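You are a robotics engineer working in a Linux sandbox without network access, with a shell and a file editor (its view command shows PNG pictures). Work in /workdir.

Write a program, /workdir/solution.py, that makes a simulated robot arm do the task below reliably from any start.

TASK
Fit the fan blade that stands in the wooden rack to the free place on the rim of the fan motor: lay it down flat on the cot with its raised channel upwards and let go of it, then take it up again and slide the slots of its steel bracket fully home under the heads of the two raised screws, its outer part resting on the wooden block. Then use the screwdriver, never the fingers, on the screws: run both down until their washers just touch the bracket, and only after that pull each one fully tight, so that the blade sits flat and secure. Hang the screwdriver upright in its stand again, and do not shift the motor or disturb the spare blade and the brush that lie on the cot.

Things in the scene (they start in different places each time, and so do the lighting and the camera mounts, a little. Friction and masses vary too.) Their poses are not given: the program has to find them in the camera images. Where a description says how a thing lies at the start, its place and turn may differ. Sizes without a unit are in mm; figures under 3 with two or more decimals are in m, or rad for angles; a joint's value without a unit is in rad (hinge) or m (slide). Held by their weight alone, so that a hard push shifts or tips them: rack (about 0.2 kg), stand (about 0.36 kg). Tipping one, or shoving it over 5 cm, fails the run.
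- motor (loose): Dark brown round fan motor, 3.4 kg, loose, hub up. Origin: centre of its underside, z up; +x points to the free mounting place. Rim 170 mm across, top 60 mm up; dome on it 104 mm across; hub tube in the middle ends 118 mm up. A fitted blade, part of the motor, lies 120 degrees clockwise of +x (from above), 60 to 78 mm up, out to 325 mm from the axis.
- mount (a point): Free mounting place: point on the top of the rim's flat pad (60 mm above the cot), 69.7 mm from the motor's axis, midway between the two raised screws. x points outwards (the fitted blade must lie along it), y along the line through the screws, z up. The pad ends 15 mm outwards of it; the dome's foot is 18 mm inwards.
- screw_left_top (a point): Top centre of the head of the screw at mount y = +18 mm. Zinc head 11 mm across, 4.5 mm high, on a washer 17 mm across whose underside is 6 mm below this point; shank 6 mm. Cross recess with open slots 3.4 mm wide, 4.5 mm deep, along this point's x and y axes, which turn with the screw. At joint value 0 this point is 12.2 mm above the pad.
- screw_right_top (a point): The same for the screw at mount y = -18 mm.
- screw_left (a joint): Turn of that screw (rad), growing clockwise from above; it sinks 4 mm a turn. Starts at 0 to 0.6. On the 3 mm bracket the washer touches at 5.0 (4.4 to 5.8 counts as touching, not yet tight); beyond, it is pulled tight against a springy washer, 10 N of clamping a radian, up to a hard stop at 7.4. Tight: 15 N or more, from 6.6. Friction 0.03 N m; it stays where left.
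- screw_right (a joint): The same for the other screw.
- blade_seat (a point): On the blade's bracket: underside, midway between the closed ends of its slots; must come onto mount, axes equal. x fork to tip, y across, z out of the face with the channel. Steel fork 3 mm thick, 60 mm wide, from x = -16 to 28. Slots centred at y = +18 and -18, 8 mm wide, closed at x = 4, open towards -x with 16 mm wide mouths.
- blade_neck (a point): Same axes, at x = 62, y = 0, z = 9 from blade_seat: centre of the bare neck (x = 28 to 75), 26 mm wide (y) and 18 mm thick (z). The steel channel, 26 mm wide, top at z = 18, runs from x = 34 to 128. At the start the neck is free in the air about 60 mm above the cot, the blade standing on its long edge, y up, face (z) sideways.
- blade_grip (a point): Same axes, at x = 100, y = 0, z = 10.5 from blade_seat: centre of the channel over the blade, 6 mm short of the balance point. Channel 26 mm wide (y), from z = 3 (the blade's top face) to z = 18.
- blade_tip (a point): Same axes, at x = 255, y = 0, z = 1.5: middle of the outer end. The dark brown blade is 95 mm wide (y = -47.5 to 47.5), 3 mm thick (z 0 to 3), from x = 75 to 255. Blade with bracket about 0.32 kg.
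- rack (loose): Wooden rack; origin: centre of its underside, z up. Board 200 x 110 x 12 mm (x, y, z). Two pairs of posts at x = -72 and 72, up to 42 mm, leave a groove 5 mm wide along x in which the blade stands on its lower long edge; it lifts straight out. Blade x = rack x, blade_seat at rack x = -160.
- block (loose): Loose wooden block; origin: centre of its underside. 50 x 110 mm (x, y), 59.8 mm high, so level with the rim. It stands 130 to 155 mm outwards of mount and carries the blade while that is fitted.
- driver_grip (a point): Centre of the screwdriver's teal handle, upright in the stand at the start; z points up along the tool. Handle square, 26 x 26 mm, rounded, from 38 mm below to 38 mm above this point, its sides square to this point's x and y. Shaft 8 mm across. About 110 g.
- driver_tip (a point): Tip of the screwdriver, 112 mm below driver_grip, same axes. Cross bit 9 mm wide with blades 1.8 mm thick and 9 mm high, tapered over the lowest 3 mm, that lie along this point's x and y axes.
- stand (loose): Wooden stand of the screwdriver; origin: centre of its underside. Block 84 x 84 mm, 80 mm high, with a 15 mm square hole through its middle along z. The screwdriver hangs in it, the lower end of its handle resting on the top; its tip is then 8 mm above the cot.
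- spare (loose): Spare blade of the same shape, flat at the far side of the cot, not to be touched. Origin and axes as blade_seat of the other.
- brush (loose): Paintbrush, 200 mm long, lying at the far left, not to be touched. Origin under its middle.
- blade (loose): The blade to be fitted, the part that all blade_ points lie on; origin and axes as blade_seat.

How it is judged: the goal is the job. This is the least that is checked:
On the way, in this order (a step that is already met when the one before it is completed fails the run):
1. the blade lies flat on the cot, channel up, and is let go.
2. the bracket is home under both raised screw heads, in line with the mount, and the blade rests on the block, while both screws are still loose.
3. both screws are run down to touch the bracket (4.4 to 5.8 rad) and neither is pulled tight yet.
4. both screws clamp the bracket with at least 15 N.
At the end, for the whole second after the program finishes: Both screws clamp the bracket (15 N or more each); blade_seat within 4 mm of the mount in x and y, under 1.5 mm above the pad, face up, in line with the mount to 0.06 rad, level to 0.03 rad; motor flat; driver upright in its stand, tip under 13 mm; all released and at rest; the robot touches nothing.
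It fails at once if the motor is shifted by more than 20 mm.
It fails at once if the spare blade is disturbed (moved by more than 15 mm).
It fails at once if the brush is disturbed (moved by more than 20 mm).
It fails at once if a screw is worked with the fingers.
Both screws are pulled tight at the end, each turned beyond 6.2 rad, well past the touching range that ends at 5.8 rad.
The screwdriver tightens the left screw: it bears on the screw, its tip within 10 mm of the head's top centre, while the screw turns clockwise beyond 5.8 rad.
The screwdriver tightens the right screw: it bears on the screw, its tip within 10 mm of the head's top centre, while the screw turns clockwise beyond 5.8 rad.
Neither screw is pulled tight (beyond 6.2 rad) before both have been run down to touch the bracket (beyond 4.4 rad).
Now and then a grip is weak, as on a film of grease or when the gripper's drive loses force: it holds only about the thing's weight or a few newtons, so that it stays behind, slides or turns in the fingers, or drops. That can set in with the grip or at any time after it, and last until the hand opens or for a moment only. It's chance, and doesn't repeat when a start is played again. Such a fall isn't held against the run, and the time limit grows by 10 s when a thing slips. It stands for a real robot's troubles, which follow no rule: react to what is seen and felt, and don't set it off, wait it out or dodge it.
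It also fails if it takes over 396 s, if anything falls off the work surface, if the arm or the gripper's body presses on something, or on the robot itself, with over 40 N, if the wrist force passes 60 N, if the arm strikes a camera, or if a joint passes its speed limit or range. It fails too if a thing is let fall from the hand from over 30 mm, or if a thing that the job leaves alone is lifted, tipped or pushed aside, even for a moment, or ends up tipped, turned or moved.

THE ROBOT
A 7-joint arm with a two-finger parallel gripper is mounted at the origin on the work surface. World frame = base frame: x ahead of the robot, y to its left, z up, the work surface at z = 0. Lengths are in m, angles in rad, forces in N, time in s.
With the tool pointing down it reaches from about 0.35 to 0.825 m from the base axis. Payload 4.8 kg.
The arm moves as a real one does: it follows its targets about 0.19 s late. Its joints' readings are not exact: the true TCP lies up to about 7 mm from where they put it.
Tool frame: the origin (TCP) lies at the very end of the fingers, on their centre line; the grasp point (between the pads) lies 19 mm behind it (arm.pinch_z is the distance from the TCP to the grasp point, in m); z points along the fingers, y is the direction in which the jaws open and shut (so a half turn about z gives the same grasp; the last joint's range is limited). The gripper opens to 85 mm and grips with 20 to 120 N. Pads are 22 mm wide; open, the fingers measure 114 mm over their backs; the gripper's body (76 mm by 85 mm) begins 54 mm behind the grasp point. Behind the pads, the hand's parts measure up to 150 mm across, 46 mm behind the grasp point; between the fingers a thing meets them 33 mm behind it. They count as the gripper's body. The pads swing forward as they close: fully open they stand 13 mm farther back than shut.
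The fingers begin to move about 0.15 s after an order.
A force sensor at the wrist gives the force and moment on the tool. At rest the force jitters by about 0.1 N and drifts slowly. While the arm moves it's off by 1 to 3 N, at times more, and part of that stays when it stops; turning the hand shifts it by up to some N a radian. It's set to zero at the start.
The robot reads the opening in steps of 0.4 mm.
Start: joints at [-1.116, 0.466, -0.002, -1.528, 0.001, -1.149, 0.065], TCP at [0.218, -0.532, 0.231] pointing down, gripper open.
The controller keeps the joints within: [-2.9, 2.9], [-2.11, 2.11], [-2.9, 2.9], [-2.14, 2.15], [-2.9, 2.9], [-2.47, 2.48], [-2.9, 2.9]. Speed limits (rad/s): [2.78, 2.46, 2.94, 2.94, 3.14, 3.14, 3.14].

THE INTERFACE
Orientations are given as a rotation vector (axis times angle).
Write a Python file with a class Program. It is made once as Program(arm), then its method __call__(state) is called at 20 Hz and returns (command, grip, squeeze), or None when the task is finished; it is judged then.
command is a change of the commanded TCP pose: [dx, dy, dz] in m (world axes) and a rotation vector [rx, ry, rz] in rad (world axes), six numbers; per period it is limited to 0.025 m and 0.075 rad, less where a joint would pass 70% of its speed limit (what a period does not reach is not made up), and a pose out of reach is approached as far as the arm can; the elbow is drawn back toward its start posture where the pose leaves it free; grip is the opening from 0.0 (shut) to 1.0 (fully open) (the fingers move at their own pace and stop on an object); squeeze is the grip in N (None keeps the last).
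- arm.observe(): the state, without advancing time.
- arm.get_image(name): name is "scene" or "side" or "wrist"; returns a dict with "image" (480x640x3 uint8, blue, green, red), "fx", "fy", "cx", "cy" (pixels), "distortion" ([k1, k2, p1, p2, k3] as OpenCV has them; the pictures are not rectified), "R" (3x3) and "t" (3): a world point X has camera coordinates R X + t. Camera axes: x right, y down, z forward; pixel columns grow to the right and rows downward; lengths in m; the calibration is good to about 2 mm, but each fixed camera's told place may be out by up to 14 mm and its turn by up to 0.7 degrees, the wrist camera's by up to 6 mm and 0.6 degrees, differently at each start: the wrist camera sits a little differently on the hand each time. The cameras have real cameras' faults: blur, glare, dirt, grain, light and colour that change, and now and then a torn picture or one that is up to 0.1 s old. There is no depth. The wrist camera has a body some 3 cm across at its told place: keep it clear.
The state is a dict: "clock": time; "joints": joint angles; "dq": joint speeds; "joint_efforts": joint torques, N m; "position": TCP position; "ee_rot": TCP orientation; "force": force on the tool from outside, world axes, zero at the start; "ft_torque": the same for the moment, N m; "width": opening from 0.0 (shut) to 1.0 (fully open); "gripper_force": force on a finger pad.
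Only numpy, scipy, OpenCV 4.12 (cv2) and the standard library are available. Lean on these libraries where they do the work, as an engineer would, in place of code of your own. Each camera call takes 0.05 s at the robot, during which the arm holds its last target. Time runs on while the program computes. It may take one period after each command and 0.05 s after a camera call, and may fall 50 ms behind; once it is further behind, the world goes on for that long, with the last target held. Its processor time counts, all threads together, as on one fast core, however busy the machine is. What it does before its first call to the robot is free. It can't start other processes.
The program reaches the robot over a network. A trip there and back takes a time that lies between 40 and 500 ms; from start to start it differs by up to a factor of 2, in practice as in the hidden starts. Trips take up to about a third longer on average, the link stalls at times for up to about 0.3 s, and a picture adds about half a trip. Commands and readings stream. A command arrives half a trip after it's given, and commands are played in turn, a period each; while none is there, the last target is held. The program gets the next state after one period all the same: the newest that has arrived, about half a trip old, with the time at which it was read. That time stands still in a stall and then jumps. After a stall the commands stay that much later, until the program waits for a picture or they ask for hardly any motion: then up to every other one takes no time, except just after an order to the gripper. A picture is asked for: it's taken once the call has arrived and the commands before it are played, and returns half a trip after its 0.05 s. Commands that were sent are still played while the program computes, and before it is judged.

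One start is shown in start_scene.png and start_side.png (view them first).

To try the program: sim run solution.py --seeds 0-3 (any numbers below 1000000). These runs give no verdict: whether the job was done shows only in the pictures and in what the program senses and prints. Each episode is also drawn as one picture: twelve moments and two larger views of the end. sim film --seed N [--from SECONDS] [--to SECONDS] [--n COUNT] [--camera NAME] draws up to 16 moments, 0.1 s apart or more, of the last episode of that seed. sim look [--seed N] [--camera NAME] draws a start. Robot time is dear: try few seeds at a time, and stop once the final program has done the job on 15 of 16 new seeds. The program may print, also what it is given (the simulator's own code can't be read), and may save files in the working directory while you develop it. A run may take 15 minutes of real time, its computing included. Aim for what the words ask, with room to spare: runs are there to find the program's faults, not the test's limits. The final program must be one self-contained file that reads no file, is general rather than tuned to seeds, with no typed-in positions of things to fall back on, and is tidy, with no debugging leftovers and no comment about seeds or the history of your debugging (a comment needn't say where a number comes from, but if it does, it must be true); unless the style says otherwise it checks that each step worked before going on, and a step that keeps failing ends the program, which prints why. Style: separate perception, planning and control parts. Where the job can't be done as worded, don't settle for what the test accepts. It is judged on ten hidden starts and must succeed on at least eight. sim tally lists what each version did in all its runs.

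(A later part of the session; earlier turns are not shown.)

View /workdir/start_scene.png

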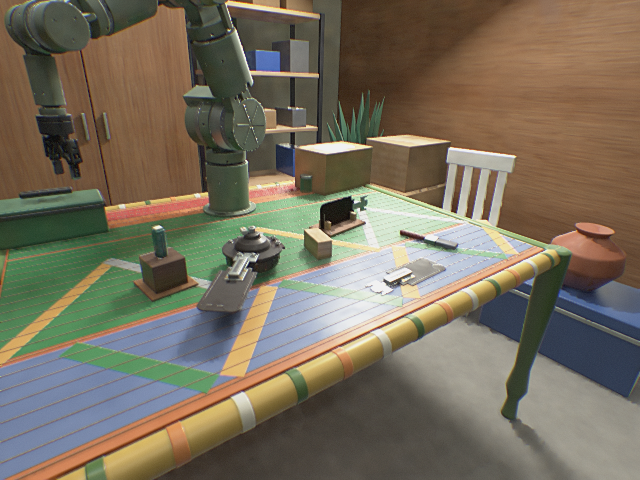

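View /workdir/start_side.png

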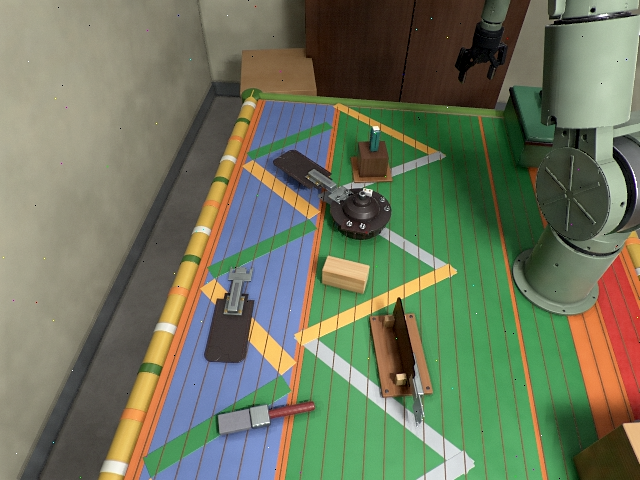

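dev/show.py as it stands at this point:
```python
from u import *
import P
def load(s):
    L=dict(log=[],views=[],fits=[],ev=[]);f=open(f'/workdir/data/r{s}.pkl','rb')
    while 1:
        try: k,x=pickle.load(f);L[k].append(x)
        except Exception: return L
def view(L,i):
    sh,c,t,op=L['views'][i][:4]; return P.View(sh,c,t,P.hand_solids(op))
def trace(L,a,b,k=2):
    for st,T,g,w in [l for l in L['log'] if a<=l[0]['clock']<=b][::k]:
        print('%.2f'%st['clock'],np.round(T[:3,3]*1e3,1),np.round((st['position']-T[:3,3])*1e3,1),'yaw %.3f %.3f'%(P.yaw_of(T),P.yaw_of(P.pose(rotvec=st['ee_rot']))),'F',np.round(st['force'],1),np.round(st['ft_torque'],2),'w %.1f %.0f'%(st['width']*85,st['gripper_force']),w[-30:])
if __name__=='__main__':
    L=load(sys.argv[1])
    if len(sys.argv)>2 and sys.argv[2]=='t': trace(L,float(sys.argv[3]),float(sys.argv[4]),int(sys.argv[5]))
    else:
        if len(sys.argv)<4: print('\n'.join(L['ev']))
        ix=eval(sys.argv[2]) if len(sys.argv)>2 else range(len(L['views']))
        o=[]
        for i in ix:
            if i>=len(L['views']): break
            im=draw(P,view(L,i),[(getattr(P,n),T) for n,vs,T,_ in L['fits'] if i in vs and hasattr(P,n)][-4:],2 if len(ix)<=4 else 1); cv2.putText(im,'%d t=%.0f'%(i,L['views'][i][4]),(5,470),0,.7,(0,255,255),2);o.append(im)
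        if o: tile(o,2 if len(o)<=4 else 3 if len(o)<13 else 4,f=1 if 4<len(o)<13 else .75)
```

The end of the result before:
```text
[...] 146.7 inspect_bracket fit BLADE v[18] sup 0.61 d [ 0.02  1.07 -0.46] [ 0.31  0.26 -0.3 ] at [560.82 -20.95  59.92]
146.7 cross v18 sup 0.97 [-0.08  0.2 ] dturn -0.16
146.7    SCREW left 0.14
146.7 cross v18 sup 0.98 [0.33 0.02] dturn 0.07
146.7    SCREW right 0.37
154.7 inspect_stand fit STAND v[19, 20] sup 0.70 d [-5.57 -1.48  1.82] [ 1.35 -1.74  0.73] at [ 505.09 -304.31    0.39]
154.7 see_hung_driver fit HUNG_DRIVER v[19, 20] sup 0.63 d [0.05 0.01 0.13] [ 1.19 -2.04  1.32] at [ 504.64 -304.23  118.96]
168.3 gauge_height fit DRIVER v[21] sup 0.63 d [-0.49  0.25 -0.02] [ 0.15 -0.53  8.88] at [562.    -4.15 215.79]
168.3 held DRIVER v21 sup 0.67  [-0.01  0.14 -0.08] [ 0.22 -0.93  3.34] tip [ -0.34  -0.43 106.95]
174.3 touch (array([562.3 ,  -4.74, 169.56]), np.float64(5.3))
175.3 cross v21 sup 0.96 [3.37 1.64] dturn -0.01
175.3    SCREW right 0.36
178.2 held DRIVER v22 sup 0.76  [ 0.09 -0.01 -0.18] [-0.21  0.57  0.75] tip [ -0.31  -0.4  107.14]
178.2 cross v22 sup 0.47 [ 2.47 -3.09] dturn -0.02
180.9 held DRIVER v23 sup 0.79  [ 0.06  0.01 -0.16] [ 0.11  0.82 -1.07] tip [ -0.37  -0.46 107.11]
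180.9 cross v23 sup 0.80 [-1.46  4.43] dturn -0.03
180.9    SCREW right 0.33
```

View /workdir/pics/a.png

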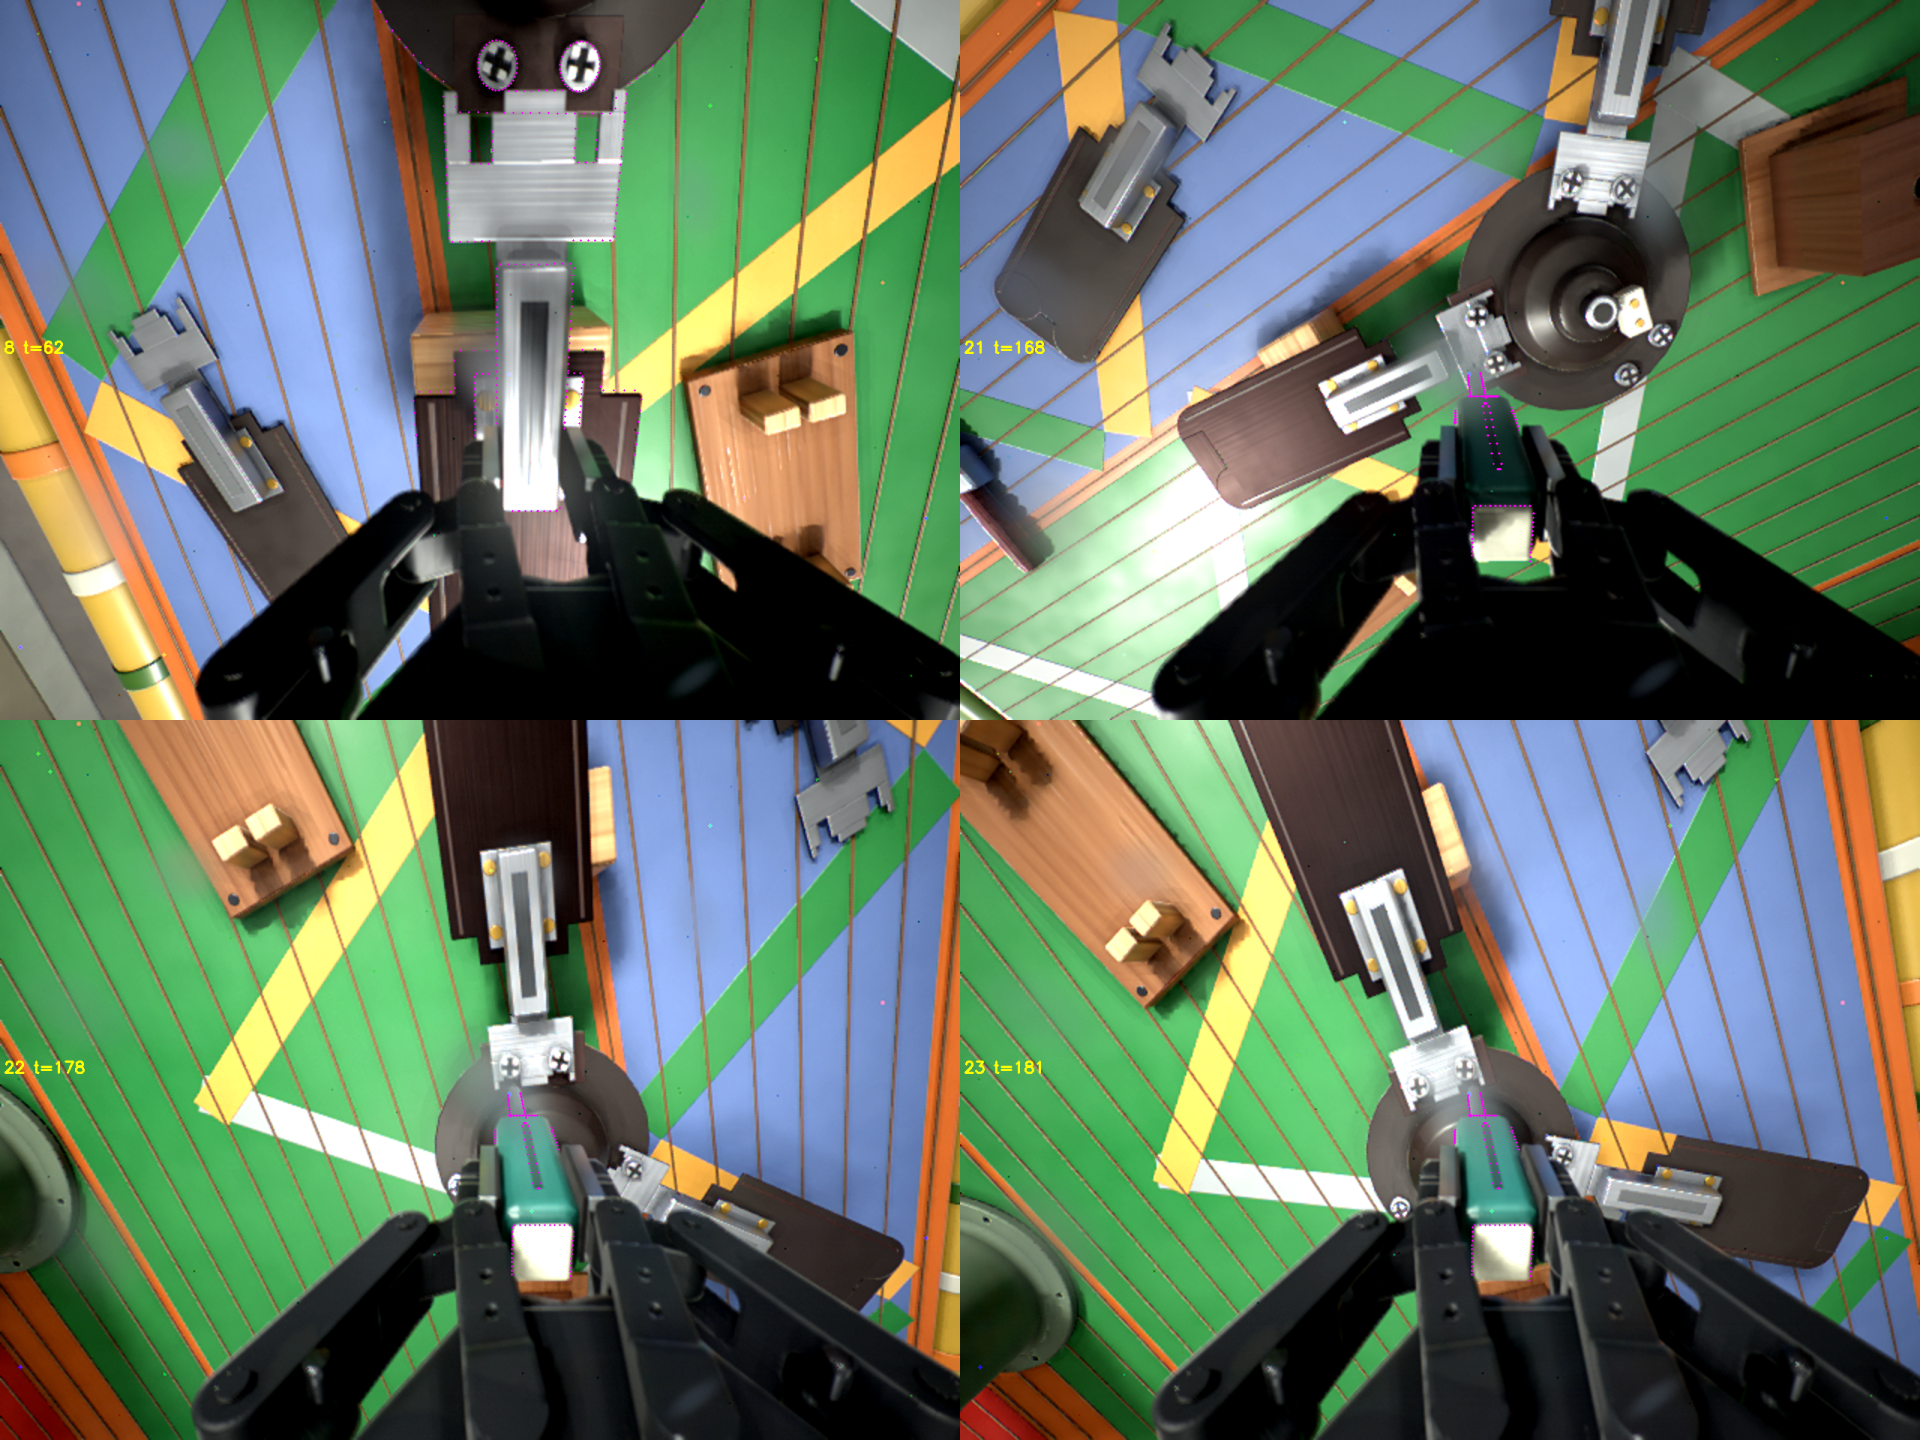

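```bash
cd /workdir/dev; cp ../data/r307.pkl ../data/rk307.pkl; python3 show.py 307 t 53 57.5 2 | cut -c1-160; echo; python3 show.py 307 t 92.8 96.3 2 | cut -c1-160; echo; python3 show.py 307 t 115.5 118.5 2 | cut -c1-160
```

View /workdir/pics/part_7_307.png

```text
53.03 [224.5 430.3   6.8] [ 0.   0.7 15.3] yaw 1.765 1.767 F [-0.2 -1.4  0.1] [-0.01  0.01  0.02] w 43.8 0 _channel/move/settle/wait/step
53.12 [224.5 430.3   6.8] [ 0.2  0.9 12. ] yaw 1.765 1.766 F [-0.  -0.7 -0.2] [-0.   -0.    0.02] w 43.8 0 _channel/move/settle/wait/step
53.21 [224.5 430.3   6.8] [0.4 1.2 8.6] yaw 1.765 1.766 F [ 0.  -1.3  0. ] [0.01 0.02 0.02] w 43.8 0 _channel/move/settle/wait/step
53.31 [224.5 430.3   6.8] [0.7 1.6 5.4] yaw 1.765 1.766 F [ 0.1 -1.  -0.3] [-0.    0.    0.01] w 43.8 0 _channel/move/settle/wait/step
53.42 [224.5 430.3   6.8] [0.9 1.7 2.9] yaw 1.765 1.766 F [-0.1 -0.8  0.2] [-0.01  0.01  0.03] w 43.8 0 _channel/move/settle/wait/step
53.52 [224.5 430.3   6.8] [1.2 1.6 1.7] yaw 1.765 1.765 F [-0.2 -0.9  0.1] [-0.01  0.02  0.01] w 43.8 0 _channel/move/settle/wait/step
53.63 [224.5 430.3   6.8] [1.3 1.6 1.5] yaw 1.765 1.765 F [ 0.1 -1.  -0. ] [-0.01  0.01  0.02] w 43.8 0 _channel/move/settle/wait/step
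53.72 [224.5 430.3   6.8] [1.1 1.7 1.6] yaw 1.765 1.765 F [ 0.1 -1.4 -0. ] [0.   0.   0.02] w 43.8 0 _channel/move/settle/wait/step
53.81 [224.5 430.3   6.8] [1.  1.7 1.6] yaw 1.765 1.765 F [ 0.2 -1.1  0.1] [0.01 0.   0.01] w 43.8 0 lade/take_blade/pick/wait/step
53.92 [224.5 430.3   6.8] [0.5 0.6 1.3] yaw 1.765 1.765 F [-0.2 -1.5 -0. ] [0.   0.   0.03] w 43.8 0 lade/take_blade/pick/wait/step
54.01 [224.5 430.3   6.8] [0.3 0.1 1.2] yaw 1.765 1.765 F [-0.3 -1.1  0. ] [-0.    0.03  0.02] w 43.8 0 lade/take_blade/pick/wait/step
54.13 [224.5 430.3   6.8] [ 0.2 -0.3  0.8] yaw 1.765 1.765 F [-0.3 -1.2  0.2] [-0.    0.01  0.02] w 43.8 0 lade/take_blade/pick/wait/step
54.23 [224.5 430.3   7.1] [ 0.  -0.7  0.2] yaw 1.765 1.765 F [-0.4 -0.9  0. ] [-0.02 -0.01  0.03] w 43.8 0 lade/take_blade/pick/move/step
54.34 [224.5 430.3   8.4] [-0.1 -0.9 -1.3] yaw 1.765 1.765 F [-0.1 -1.1  0.1] [-0.    0.01  0.02] w 43.8 0 lade/take_blade/pick/move/step
54.39 [224.5 430.3  10.8] [-0.1 -1.  -3.7] yaw 1.765 1.765 F [-0.1 -1.2 -0.1] [-0.01  0.01  0.01] w 43.8 0 lade/take_blade/pick/move/step
54.49 [224.5 430.3  13.2] [-0.1 -1.1 -6.1] yaw 1.765 1.765 F [-0.2 -1.1 -0.1] [-0.01 -0.    0.01] w 41.7 0 lade/take_blade/pick/move/step
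54.62 [224.5 430.3  14.5] [-0.1 -1.1 -7.3] yaw 1.765 1.765 F [-0.9 -1.3 14.7] [-0.01  0.14 -0.1 ] w 25.2 23 lade/take_blade/pick/move/step
54.74 [224.5 430.3  14.8] [-0.1 -1.2 -7.5] yaw 1.765 1.765 F [0.1 0.6 8.4] [ 0.3  -0.07 -0.05] w 25.2 22 lade/take_blade/pick/move/step
54.76 [224.5 430.3  14.8] [-0.1 -1.2 -7.5] yaw 1.765 1.765 F [0.2 0.5 7.7] [ 0.29 -0.08 -0.06] w 25.2 22 ke_blade/pick/settle/wait/step
54.83 [224.5 430.3  14.8] [-0.1 -1.3 -7.5] yaw 1.765 1.765 F [0.5 0.2 4.6] [ 0.21 -0.12 -0.02] w 25.2 22 ke_blade/pick/settle/wait/step
54.99 [224.5 430.3  14.8] [-0.2 -1.4 -7.4] yaw 1.765 1.765 F [-0.1 -0.9 -1.8] [ 0.02 -0.04  0.02] w 25.2 21 ke_blade/pick/settle/wait/step
55.14 [224.5 430.3  14.8] [-0.8 -3.  -7.3] yaw 1.765 1.765 F [-0.7 -0.7 -2.2] [ 0.05 -0.01  0.03] w 25.2 21 ke_blade/pick/settle/wait/step
55.23 [224.5 430.3  14.8] [-1.4 -4.7 -6.6] yaw 1.765 1.765 F [-0.2 -1.2 -3.3] [0.   0.01 0.03] w 25.2 21 ke_blade/pick/settle/wait/step
55.32 [224.5 430.3  14.8] [-1.6 -4.9 -4.8] yaw 1.765 1.765 F [-0.5 -1.6 -3.1] [-0.04  0.02  0.02] w 25.2 21 ke_blade/pick/settle/wait/step
55.42 [224.5 430.3  14.8] [-0.7 -2.6 -1.5] yaw 1.765 1.765 F [-0.3 -0.9 -2.8] [ 0.01 -0.02  0.02] w 25.2 25 ke_blade/pick/settle/wait/step
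55.52 [224.5 430.3  14.8] [ 0.1 -0.5  0.7] yaw 1.765 1.765 F [-0.  -1.  -2.9] [ 0.03 -0.    0.03] w 25.2 27 ke_blade/pick/settle/wait/step
55.62 [224.5 430.3  14.8] [ 0.2 -0.2  1.1] yaw 1.765 1.765 F [-0.4 -1.1 -3.1] [-0.01  0.    0.03] w 24.8 30 ke_blade/pick/settle/wait/step
55.71 [224.5 430.3  14.8] [ 0.2 -0.2  1.2] yaw 1.765 1.765 F [-0.1 -1.5 -2.9] [-0.01  0.02  0.03] w 24.8 34 ke_blade/pick/settle/wait/step
55.83 [224.5 430.3  14.8] [ 0.2 -0.1  1.3] yaw 1.765 1.765 F [-0.1 -1.3 -3. ] [-0.    0.    0.03] w 24.4 40 e/take_blade/rise_to/move/step
55.93 [224.5 430.3  15.3] [ 0.3 -0.   0.9] yaw 1.765 1.765 F [-0.1 -1.2 -3.2] [0.   0.01 0.03] w 24.4 45 e/take_blade/rise_to/move/step
55.98 [224.5 430.3  17.3] [ 0.3  0.  -1.1] yaw 1.765 1.765 F [-0.3 -1.5 -2.9] [0.   0.01 0.02] w 24.4 45 e/take_blade/rise_to/move/step
56.13 [224.5 430.3  22.1] [ 0.3  0.1 -5.8] yaw 1.765 1.765 F [-0.1 -1.4 -3. ] [0.01 0.   0.03] w 24.1 57 e/take_blade/rise_to/move/step
56.23 [224.5 430.3  30.7] [  0.3   0.1 -14.3] yaw 1.765 1.765 F [-0.1 -1.2 -2.8] [0.01 0.01 0.01] w 24.1 60 e/take_blade/rise_to/move/step
56.33 [224.5 430.3  43.1] [  0.4   0.2 -26.7] yaw 1.765 1.765 F [-0.1 -1.1 -2.8] [0.01 0.   0.02] w 23.7 68 e/take_blade/rise_to/move/step
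56.36 [224.5 430.3  58.4] [  0.4   0.2 -41.9] yaw 1.765 1.765 F [-0.  -1.2 -2.6] [ 0.01 -0.    0.02] w 23.7 69 e/take_blade/rise_to/move/step
56.46 [224.5 430.3  74.3] [  0.4   0.2 -57.8] yaw 1.765 1.765 F [ 0.1 -1.1 -2.9] [0.   0.01 0.02] w 23.7 69 e/take_blade/rise_to/move/step
56.62 [224.5 430.3  88.4] [  0.2  -0.2 -71.8] yaw 1.765 1.765 F [-0.2 -1.3 -2.7] [0.   0.   0.03] w 23.7 69 e/take_blade/rise_to/move/step
56.73 [224.5 430.3  98.9] [ -0.2  -1.3 -82.1] yaw 1.765 1.765 F [-0.2 -0.9 -2.5] [ 0.03 -0.01  0.03] w 23.7 69 e/take_blade/rise_to/move/step
56.73 [224.5 430.3 105.5] [ -0.3  -1.5 -88.6] yaw 1.765 1.765 F [-0.2 -1.3 -2.8] [ 0.02 -0.    0.01] w 23.7 69 e/take_blade/rise_to/move/step
56.83 [224.5 430.3 108.7] [ -1.1  -3.5 -90.1] yaw 1.765 1.765 F [-0.7 -1.1 -3.8] [-0.   -0.01  0.01] w 23.7 69 e/take_blade/rise_to/move/step
57.02 [224.5 430.3 109.8] [ -1.7  -3.  -73.5] yaw 1.765 1.764 F [-1.  -1.3 -3.7] [-0.   -0.01  0.03] w 23.7 69 e/take_blade/rise_to/move/step
57.12 [224.5 430.3 110. ] [ -1.6  -0.7 -57. ] yaw 1.765 1.761 F [-0.5 -0.8 -2.3] [ 0.01 -0.    0.03] w 23.7 69 e/take_blade/rise_to/move/step
57.23 [224.6 430.3 110. ] [ -1.2   1.2 -38. ] yaw 1.764 1.762 F [-0.4 -0.3 -2.8] [ 0.   -0.02  0.02] w 23.7 69 ffer_blade/look_from/move/step
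57.26 [225.2 429.7 110. ] [ -1.7   2.1 -32.6] yaw 1.758 1.762 F [-0.9 -1.  -2.1] [-0.   -0.    0.02] w 23.7 69 ffer_blade/look_from/move/step
57.36 [227.2 428.  110.1] [ -3.3   4.5 -18.4] yaw 1.739 1.762 F [-0.3 -0.6 -2. ] [-0.01  0.02  0.03] w 23.7 69 ffer_blade/look_from/move/step
57.50 [231.1 424.6 110.3] [-6.6  7.5 -5.8] yaw 1.701 1.764 F [ 0.1 -0.8 -2.3] [ 0.01 -0.    0.01] w 23.7 69 ffer_blade/look_from/move/step

92.84 [213.6 429.2   6.7] [ 0.3 -0.   0.9] yaw 1.757 1.757 F [-0.1 -1.2  0.2] [-0.   -0.01  0.01] w 43.8 0 _channel/move/settle/wait/step
92.97 [213.6 429.2   6.7] [ 0.3 -0.   0.9] yaw 1.757 1.757 F [-0.2 -1.1 -0. ] [-0.    0.02  0.03] w 43.8 0 lade/take_blade/pick/wait/step
93.05 [213.6 429.2   6.7] [ 0.3 -0.   0.9] yaw 1.757 1.757 F [-0.4 -1.1  0. ] [-0.01  0.    0.02] w 43.8 0 lade/take_blade/pick/wait/step
93.17 [213.6 429.2   6.7] [0.2 0.  0.9] yaw 1.757 1.757 F [-0.5 -1.1 -0.1] [0.01 0.02 0.02] w 43.8 0 lade/take_blade/pick/wait/step
93.28 [213.6 429.2   6.7] [0.2 0.  0.9] yaw 1.757 1.757 F [-0.3 -1.1 -0.3] [-0.    0.01  0.01] w 43.8 0 lade/take_blade/pick/wait/step
93.36 [213.6 429.2   7. ] [0.1 0.  0.6] yaw 1.757 1.757 F [-0.3 -1.   0.1] [ 0.02 -0.    0.01] w 43.8 0 lade/take_blade/pick/move/step
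93.45 [213.6 429.2   8.3] [ 0.1  0.  -0.7] yaw 1.757 1.757 F [-0.3 -1.1  0. ] [0.01 0.   0.02] w 43.8 0 lade/take_blade/pick/move/step
93.58 [213.6 429.2  10.7] [ 0.   0.1 -3.2] yaw 1.757 1.757 F [-0.2 -1.2 -0.2] [-0.01  0.02  0.02] w 39.2 0 lade/take_blade/pick/move/step
93.67 [213.6 429.2  13.1] [ 0.   0.1 -5.5] yaw 1.757 1.757 F [-2.1 -3.4 21.1] [-0.43  0.38 -0.21] w 25.2 24 lade/take_blade/pick/move/step
93.78 [213.6 429.2  14.4] [ 0.1  0.1 -6.8] yaw 1.757 1.757 F [ 0.4 -1.  16.5] [ 0.05 -0.16 -0.13] w 25.2 23 lade/take_blade/pick/move/step
93.87 [213.6 429.2  14.7] [-0.   0.  -7.2] yaw 1.757 1.757 F [-0.7 -1.9  0.7] [-0.04  0.08 -0.04] w 25.2 21 lade/take_blade/pick/move/step
93.97 [213.6 429.2  14.7] [-0.  -0.1 -7.4] yaw 1.757 1.757 F [-0.2 -0.8  0.8] [ 0.07 -0.04  0.05] w 25.5 13 ke_blade/pick/settle/wait/step
94.08 [213.6 429.2  14.7] [-0.1 -0.1 -7.5] yaw 1.757 1.757 F [ 0.2 -0.9  0.4] [ 0.05 -0.04  0.05] w 25.5 11 ke_blade/pick/settle/wait/step
94.17 [213.6 429.2  14.7] [ 0.1 -0.2 -7.4] yaw 1.757 1.757 F [-0.5 -1.3 -1.1] [0.02 0.07 0.04] w 25.5 11 ke_blade/pick/settle/wait/step
94.28 [213.6 429.2  14.7] [ 0.8 -1.  -7.2] yaw 1.757 1.756 F [ 0.3 -0.2 -0.9] [ 0.11 -0.01  0.02] w 25.5 11 ke_blade/pick/settle/wait/step
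94.33 [213.6 429.2  14.7] [ 0.6 -2.5 -6.8] yaw 1.757 1.755 F [-0.2 -1.2 -1.2] [ 0.01 -0.02  0.02] w 25.5 10 ke_blade/pick/settle/wait/step
94.42 [213.6 429.2  14.7] [ 0.2 -3.2 -4.9] yaw 1.757 1.755 F [-0.1 -1.1 -0.9] [-0.02 -0.05  0.03] w 25.5 9 ke_blade/pick/settle/wait/step
94.56 [213.6 429.2  14.7] [-0.1 -1.9 -1.1] yaw 1.757 1.757 F [-0.9 -1.2 -0.5] [-0.04  0.07  0.03] w 25.5 7 ke_blade/pick/settle/wait/step
94.65 [213.6 429.2  14.7] [-0.2 -1.2  0.5] yaw 1.757 1.757 F [-0.4 -1.1 -1.3] [-0.05  0.04  0.01] w 25.2 11 ke_blade/pick/settle/wait/step
94.72 [213.6 429.2  14.7] [-0.3 -1.2  0.8] yaw 1.757 1.757 F [ 0.3 -0.7 -1.1] [ 0.05 -0.04  0.02] w 24.8 11 ke_blade/pick/settle/wait/step
94.83 [213.6 429.2  14.7] [-0.3 -1.3  0.8] yaw 1.757 1.757 F [-0.1 -0.8 -1. ] [ 0.05 -0.01  0.01] w 24.8 11 ke_blade/pick/settle/wait/step
94.94 [213.6 429.2  14.7] [-0.3 -1.4  0.9] yaw 1.757 1.757 F [-0.2 -0.9 -1.2] [0.06 0.01 0.02] w 24.8 11 take_blade/pick/open/wait/step
95.06 [213.6 429.2  14.7] [-0.3 -1.5  0.9] yaw 1.757 1.757 F [-0.1 -0.9 -1.3] [ 0.05 -0.01  0.02] w 24.8 11 take_blade/pick/open/wait/step
95.12 [213.6 429.2  14.7] [-0.3 -1.5  0.9] yaw 1.757 1.757 F [ 0.  -0.7 -1.1] [0.05 0.   0.02] w 24.8 11 take_blade/pick/open/wait/step
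95.21 [213.6 429.2  14.7] [-0.3 -1.5  0.9] yaw 1.757 1.757 F [-0.1 -0.6 -1.1] [ 0.05 -0.    0.03] w 24.8 11 take_blade/pick/open/wait/step
95.38 [213.6 429.2  14.7] [-0.3 -1.6  0.9] yaw 1.757 1.757 F [-0.3 -0.8 -1.2] [ 0.07 -0.    0.03] w 24.8 11 take_blade/pick/open/wait/step
95.47 [213.6 429.2  14.7] [-0.2 -1.3  1. ] yaw 1.757 1.757 F [-0.1 -1.5 -0.9] [-0.08  0.03  0.02] w 24.8 11 take_blade/pick/open/wait/step
95.54 [213.6 429.2  14.7] [ 0.1 -0.6  1.2] yaw 1.757 1.757 F [-0.2 -1.3 -1.3] [-0.07  0.01  0.02] w 24.4 11 take_blade/pick/open/wait/step
95.64 [213.6 429.2  14.7] [ 0.4 -0.   1.4] yaw 1.757 1.757 F [ 0.2 -1.1 -0. ] [0.01 0.01 0.02] w 35.2 0 take_blade/pick/open/wait/step
95.73 [213.6 429.2  14.7] [0.4 0.  1.5] yaw 1.757 1.757 F [-0.2 -1.2 -0.3] [ 0.   -0.    0.03] w 44.9 0 take_blade/pick/open/wait/step
95.83 [213.6 429.2  14.7] [0.3 0.  1.5] yaw 1.757 1.756 F [-0.1 -1.2 -0.1] [-0.   -0.01  0.02] w 44.9 0 take_blade/pick/open/wait/step
95.97 [213.6 429.2  14.7] [ 0.  -0.1  1.1] yaw 1.757 1.756 F [-0.2 -1.3 -0.3] [-0.   -0.01  0.03] w 44.9 0 take_blade/pick/open/wait/step
96.08 [213.6 429.2  14.7] [-0.1 -0.4  0.7] yaw 1.757 1.756 F [ 0.1 -1.2 -0.1] [ 0.   -0.    0.03] w 44.9 0 ade/look_around/open/wait/step
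96.17 [213.6 429.2  14.7] [-0.1 -0.6  0.5] yaw 1.757 1.756 F [-0.  -1.1 -0.1] [-0.01  0.01  0.01] w 44.9 0 ade/look_around/open/wait/step
96.28 [213.6 429.2  14.7] [-0.1 -0.6  0.5] yaw 1.757 1.755 F [-0.1 -1.1 -0.1] [-0.01  0.    0.02] w 44.9 0 ade/look_around/open/wait/step

115.51 [214.  427.4   6.7] [-0.3  1.   1.1] yaw 1.776 1.777 F [-0.1 -1.  -0.2] [-0.01  0.01  0.02] w 43.8 0 _channel/move/settle/wait/step
115.59 [214.  427.4   6.7] [-0.5  0.7  1. ] yaw 1.776 1.777 F [-0.4 -1.1 -0.2] [-0.01  0.01  0.02] w 43.8 0 _channel/move/settle/wait/step
115.70 [214.  427.4   6.7] [0.  0.3 1.1] yaw 1.776 1.776 F [-0.  -1.  -0.1] [-0.01  0.01  0.02] w 43.8 0 _channel/move/settle/wait/step
115.80 [214.  427.4   6.7] [ 0.4 -0.1  1.2] yaw 1.776 1.776 F [-0.3 -1.3  0.1] [-0.02 -0.    0.03] w 43.8 0 _channel/move/settle/wait/step
115.88 [214.  427.4   6.7] [ 0.5 -0.4  0.9] yaw 1.776 1.775 F [-0.  -1.2  0.1] [-0.01  0.    0.03] w 43.8 0 _channel/move/settle/wait/step
116.00 [214.  427.4   6.7] [ 0.6 -0.9  0.5] yaw 1.776 1.775 F [-0.4 -1.1 -0.1] [-0.    0.01  0.03] w 43.8 0 _channel/move/settle/wait/step
116.10 [214.  427.4   6.7] [ 0.7 -1.2  0.3] yaw 1.776 1.774 F [-0.1 -1.4 -0. ] [ 0.   -0.01  0.02] w 43.8 0 _channel/move/settle/wait/step
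116.20 [214.  427.4   6.7] [ 0.8 -1.4  0.3] yaw 1.776 1.774 F [-0.3 -1.2  0.2] [-0.    0.01  0.02] w 43.8 0 _channel/move/settle/wait/step
116.32 [214.  427.4   6.7] [ 1.  -1.6  0.4] yaw 1.776 1.773 F [-0.  -1.3  0. ] [-0.   -0.01  0.04] w 43.8 0 _channel/move/settle/wait/step
116.38 [214.  427.4   6.7] [ 0.9 -1.6  0.4] yaw 1.776 1.774 F [-0.3 -1.3 -0. ] [-0.02  0.    0.02] w 43.8 0 lade/take_blade/pick/wait/step
116.52 [214.  427.4   6.7] [ 0.2 -1.3  0.5] yaw 1.776 1.775 F [-0.3 -1.3  0.1] [-0.    0.    0.02] w 43.8 0 lade/take_blade/pick/wait/step
116.60 [214.  427.4   6.7] [-0.  -1.3  0.5] yaw 1.776 1.775 F [-0.2 -1.2  0.1] [0.   0.01 0.02] w 43.8 0 lade/take_blade/pick/wait/step
116.68 [214.  427.4   6.7] [-0.1 -1.3  0.5] yaw 1.776 1.776 F [-0.2 -1.2  0.1] [0.   0.01 0.02] w 43.8 0 lade/take_blade/pick/wait/step
116.81 [214.  427.4   7. ] [-0.3 -1.5  0. ] yaw 1.776 1.776 F [-0.3 -1.3  0. ] [-0.    0.    0.02] w 43.8 0 lade/take_blade/pick/move/step
116.89 [214.  427.4   8.3] [-0.3 -1.7 -1.6] yaw 1.776 1.776 F [-0.2 -1.4  0.3] [0.   0.01 0.02] w 43.8 0 lade/take_blade/pick/move/step
116.99 [214.  427.4  10.7] [-0.4 -1.9 -4.1] yaw 1.776 1.776 F [-0.2 -1.3  0.1] [-0.01  0.02  0.04] w 43.5 0 lade/take_blade/pick/move/step
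117.09 [214.  427.4  13.1] [-0.4 -2.  -6.5] yaw 1.776 1.776 F [-0.4 -1.4 -0. ] [0.   0.02 0.03] w 29.5 0 lade/take_blade/pick/move/step
117.21 [214.  427.4  14.4] [-0.3 -1.8 -7.7] yaw 1.776 1.775 F [-0.8 -2.6  7.2] [-0.26  0.11 -0.05] w 25.2 22 lade/take_blade/pick/move/step
117.32 [214.  427.4  14.7] [-0.3 -1.7 -7.9] yaw 1.776 1.776 F [-0.3 -1.7 -1.8] [-0.04  0.    0.03] w 25.2 20 lade/take_blade/pick/move/step
117.42 [214.  427.4  14.7] [-0.2 -1.1 -7.7] yaw 1.776 1.776 F [-0.4 -1.2 -2.4] [-0.02  0.01  0.01] w 25.2 20 ke_blade/pick/settle/wait/step
117.52 [214.  427.4  14.7] [ 0.1 -0.7 -7.5] yaw 1.776 1.776 F [ 0.2 -1.1 -2.3] [0.03 0.01 0.01] w 25.2 20 ke_blade/pick/settle/wait/step
117.62 [214.  427.4  14.7] [-0.2 -1.6 -7.2] yaw 1.776 1.776 F [-0.2 -1.3 -2.5] [0.   0.01 0.01] w 25.2 20 ke_blade/pick/settle/wait/step
117.70 [214.  427.4  14.7] [-0.5 -2.5 -6.7] yaw 1.776 1.776 F [-0.4 -1.9 -2.7] [0.01 0.02 0.03] w 25.2 20 ke_blade/pick/settle/wait/step
117.82 [214.  427.4  14.7] [-0.5 -2.4 -4.2] yaw 1.776 1.776 F [-0.1 -1.1 -2.9] [0.01 0.   0.02] w 25.2 20 ke_blade/pick/settle/wait/step
117.92 [214.  427.4  14.7] [-0.1 -1.1 -1.2] yaw 1.776 1.776 F [ 0.2 -1.1 -2.7] [0.   0.01 0.02] w 25.2 23 ke_blade/pick/settle/wait/step
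118.01 [214.  427.4  14.7] [ 0.3 -0.1  0.8] yaw 1.776 1.776 F [-0.3 -1.1 -2.5] [0.01 0.01 0.02] w 25.2 25 ke_blade/pick/settle/wait/step
118.12 [214.  427.4  14.7] [0.4 0.1 1.4] yaw 1.776 1.776 F [-0.2 -0.8 -2.8] [0.01 0.01 0.03] w 25.2 28 ke_blade/pick/settle/wait/step
118.17 [214.  427.4  14.7] [0.4 0.1 1.4] yaw 1.776 1.777 F [-0.1 -1.1 -2.9] [0.   0.01 0.02] w 24.8 30 ke_blade/pick/settle/wait/step
118.25 [214.  427.4  14.7] [ 0.4 -0.   1.4] yaw 1.776 1.776 F [-0.5 -0.6 -2.7] [0.01 0.   0.01] w 24.8 34 e/take_blade/rise_to/move/step
118.37 [214.  427.4  15.2] [ 0.1 -0.   0.8] yaw 1.776 1.775 F [-0.6 -0.7 -2.8] [0.01 0.01 0.02] w 24.8 38 e/take_blade/rise_to/move/step
```

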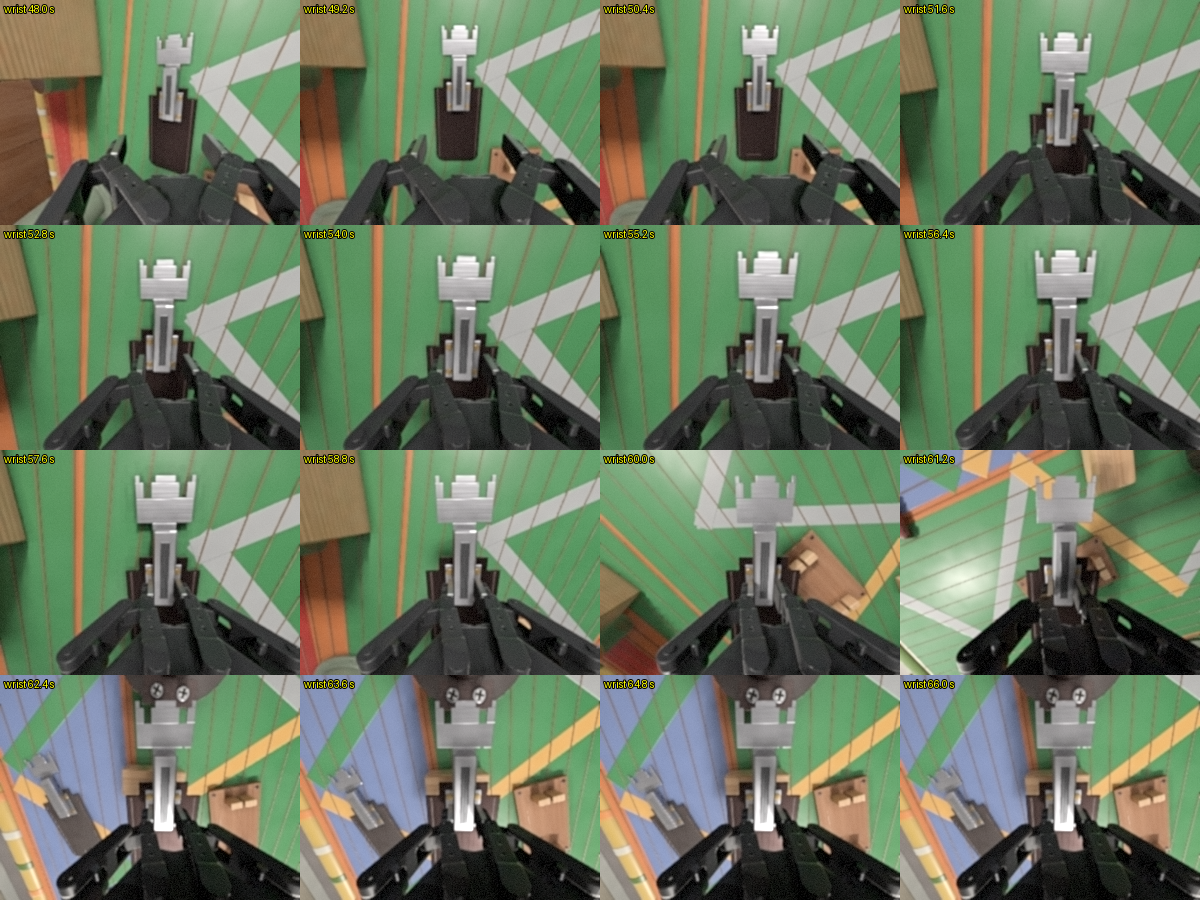

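```bash
cd /workdir/dev; cat > k1.py <<'E'
import show
from show import *
from P import *
for s in 'k307 9 11 12 13 101 102 103 208 210'.split():
    L=load(s)
    sh,c,t=L['views'][0][:3]; told=inv(t)@WristCamera._told(sh); d=(inv(t)@c)@inv(told)
    vs=[View(L['views'][i][0],told,np.eye(4),[]) for i in range(3)]
    o=[]
    for sp in ([.003,.003,.006],[.01,.01,.01]):
        f=best_fit(refine(FINGERS,vs,shift(x),[.004]*3+sp,10) for x in (-.004,0,.004)); o.append('%.2f %s %s'%(f.support,(origin(f.pose)*1e3).round(1),(rotvec_of(f.pose)*1e3).round(1)))
    print(s,'f',round(sh['fx'],1),' | '.join(o))
    for i in ((8,16) if s=='k307' else (8,)):
        v=show.view(L,i);o=[]
        for sp in ([0.003, 0.001, 0.001, 0.003, 0.003, 0.01],[0.003, 0.001, 0.001, 0.003, 0.03, 0.01],[0.005, 0.001, 0.005, 0.003, 0.06, 0.015]):
            g=v.tool@inv(CHANNEL_GRASP);f=refine(BLADE,[v],g,sp,12,(.1,0,.012));d=inv(g@shift(.1))@f.pose@shift(.1)
            o.append('%.2f %s %s'%(f.support,(origin(d)*1e3).round(1),(rotvec_of(d)*1e3).round(0)))
        print('     ',' | '.join(o))
L=load('k307')
tile([draw(P,show.view(L,i),[(BLADE,show.view(L,i).tool@inv(CHANNEL_GRASP))],2) for i in (8,16)]+[draw(P,show.view(L,i),[(FINGERS,show.view(L,i).tool)],2) for i in (0,1)],2,f=.75)
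E
python3 k1.py
```

View /workdir/pics/a.png

```text
k307 f 269.6 0.60 [0.1 6.1 2.1] [-2.5  0.  10.8] | 0.54 [-1.5  6.2  2.7] [-15.6   0.1  23. ]
      0.55 [-0.9 -1.3 -2.4] [-0. -1. 10.] | 0.58 [-1.2 -1.5 -0.9] [  0. -32.   6.] | 0.71 [-1.2 -0.1 -7.5] [ 1. 37. 21.]
      0.66 [-1.5 -0.4 -0.1] [1. 1. 5.] | 0.66 [-1.5 -0.3 -0.4] [1. 7. 6.] | 0.69 [-1.6 -0.1 -2. ] [ 1. 22.  8.]
9 f 269.6 0.84 [-0.4  2.9 -1.4] [-0.6 -0.   1.8] | 0.85 [-0.4  2.9 -1.4] [-2.2 -0.4  1.2]
      0.72 [-0.7 -0.4 -0.5] [ 0.  0. -0.] | 0.73 [-0.7 -0.4 -0.6] [0. 3. 0.] | 0.76 [-0.7 -0.3 -2.5] [ 0. 23.  1.]
11 f 269.6 0.83 [-5.4  2.1  1.9] [-1.6 -0.   3.3] | 0.84 [-5.4  2.1  2. ] [-7.  -1.1  0.7]
      0.70 [-1.3 -0.2 -0.7] [0. 0. 1.] | 0.71 [-1.3 -0.2 -0.8] [0. 1. 1.] | 0.74 [-1.3 -0.1 -2.3] [ 1. 17.  2.]
12 f 269.6 0.84 [ 1.5 -0.1 -3.4] [ 0.2 -0.2  0.5] | 0.84 [ 1.5 -0.1 -3.4] [ 1.5 -1.3  1.7]
      0.74 [-0.2 -0.4 -1. ] [-0. -0. -1.] | 0.74 [-0.2 -0.4 -0.9] [-0. -2. -1.] | 0.78 [-0.3 -0.4 -2.7] [-0. 15. -1.]
13 f 269.6 0.84 [-0.4  3.4 -2.4] [-0.9 -0.2  1.1] | 0.85 [-0.5  3.4 -2.4] [-4.1 -2.6 -0.8]
      0.68 [-1.1 -0.3 -0.5] [1. 0. 1.] | 0.68 [-1.  -0.3 -0.8] [1. 7. 1.] | 0.73 [-1.1 -0.2 -2.9] [ 1. 29.  3.]
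101 f 269.6 0.85 [-2.7  0.8 -1.5] [ 0.9 -0.3 -4.5] | 0.86 [-2.8  0.8 -1.6] [ 1.7 -3.  -5.3]
      0.72 [-0.4 -0.3 -0.9] [ 0. -0.  1.] | 0.73 [-0.4 -0.3 -0.8] [ 0. -3.  1.] | 0.74 [-0.5 -0.2 -2.9] [ 0. 19.  2.]
102 f 269.6 0.84 [ 1.5 -0.5  6. ] [ 0.2 -0.2 -0.4] | 0.84 [ 1.4 -0.5  6. ] [ 0.8 -1.5 -0.3]
      0.64 [-0.6 -0.2 -0.3] [0. 0. 2.] | 0.64 [-0.6 -0.2 -0.4] [0. 1. 2.] | 0.67 [-0.7 -0.1 -2.6] [ 0. 25.  4.]
103 f 269.6 0.85 [-3.   2.9  0.4] [-0.7 -0.2  2.5] | 0.85 [-3.   3.   0.5] [-2.5 -2.4  1.9]
      0.73 [-0.7 -0.3 -1.1] [ 0. -0. -1.] | 0.73 [-0.7 -0.3 -1.1] [ 0. -2. -1.] | 0.76 [-0.8 -0.2 -2.6] [ 1. 12.  0.]
208 f 269.6 0.82 [ 2.   3.1 -2.9] [-0.8 -0.4  0.8] | 0.82 [ 1.8  3.1 -2.8] [-3.4 -4.3 -0.6]
      0.74 [-0.7 -0.2 -0.7] [ 0.  0. -2.] | 0.74 [-0.7 -0.2 -0.8] [ 0.  1. -2.] | 0.74 [-0.8 -0.1 -2.5] [ 0. 18. -1.]
210 f 269.6 0.86 [-4.3  3.8  1. ] [ 1.4 -0.6 -5. ] | 0.88 [-4.6  3.7  0.8] [ 4.  -5.7 -7.7]
      0.70 [-1.1 -0.4 -0.5] [0. 0. 0.] | 0.70 [-1.1 -0.4 -0.7] [0. 5. 1.] | 0.73 [-1.2 -0.2 -2.8] [ 0. 27.  2.]
```

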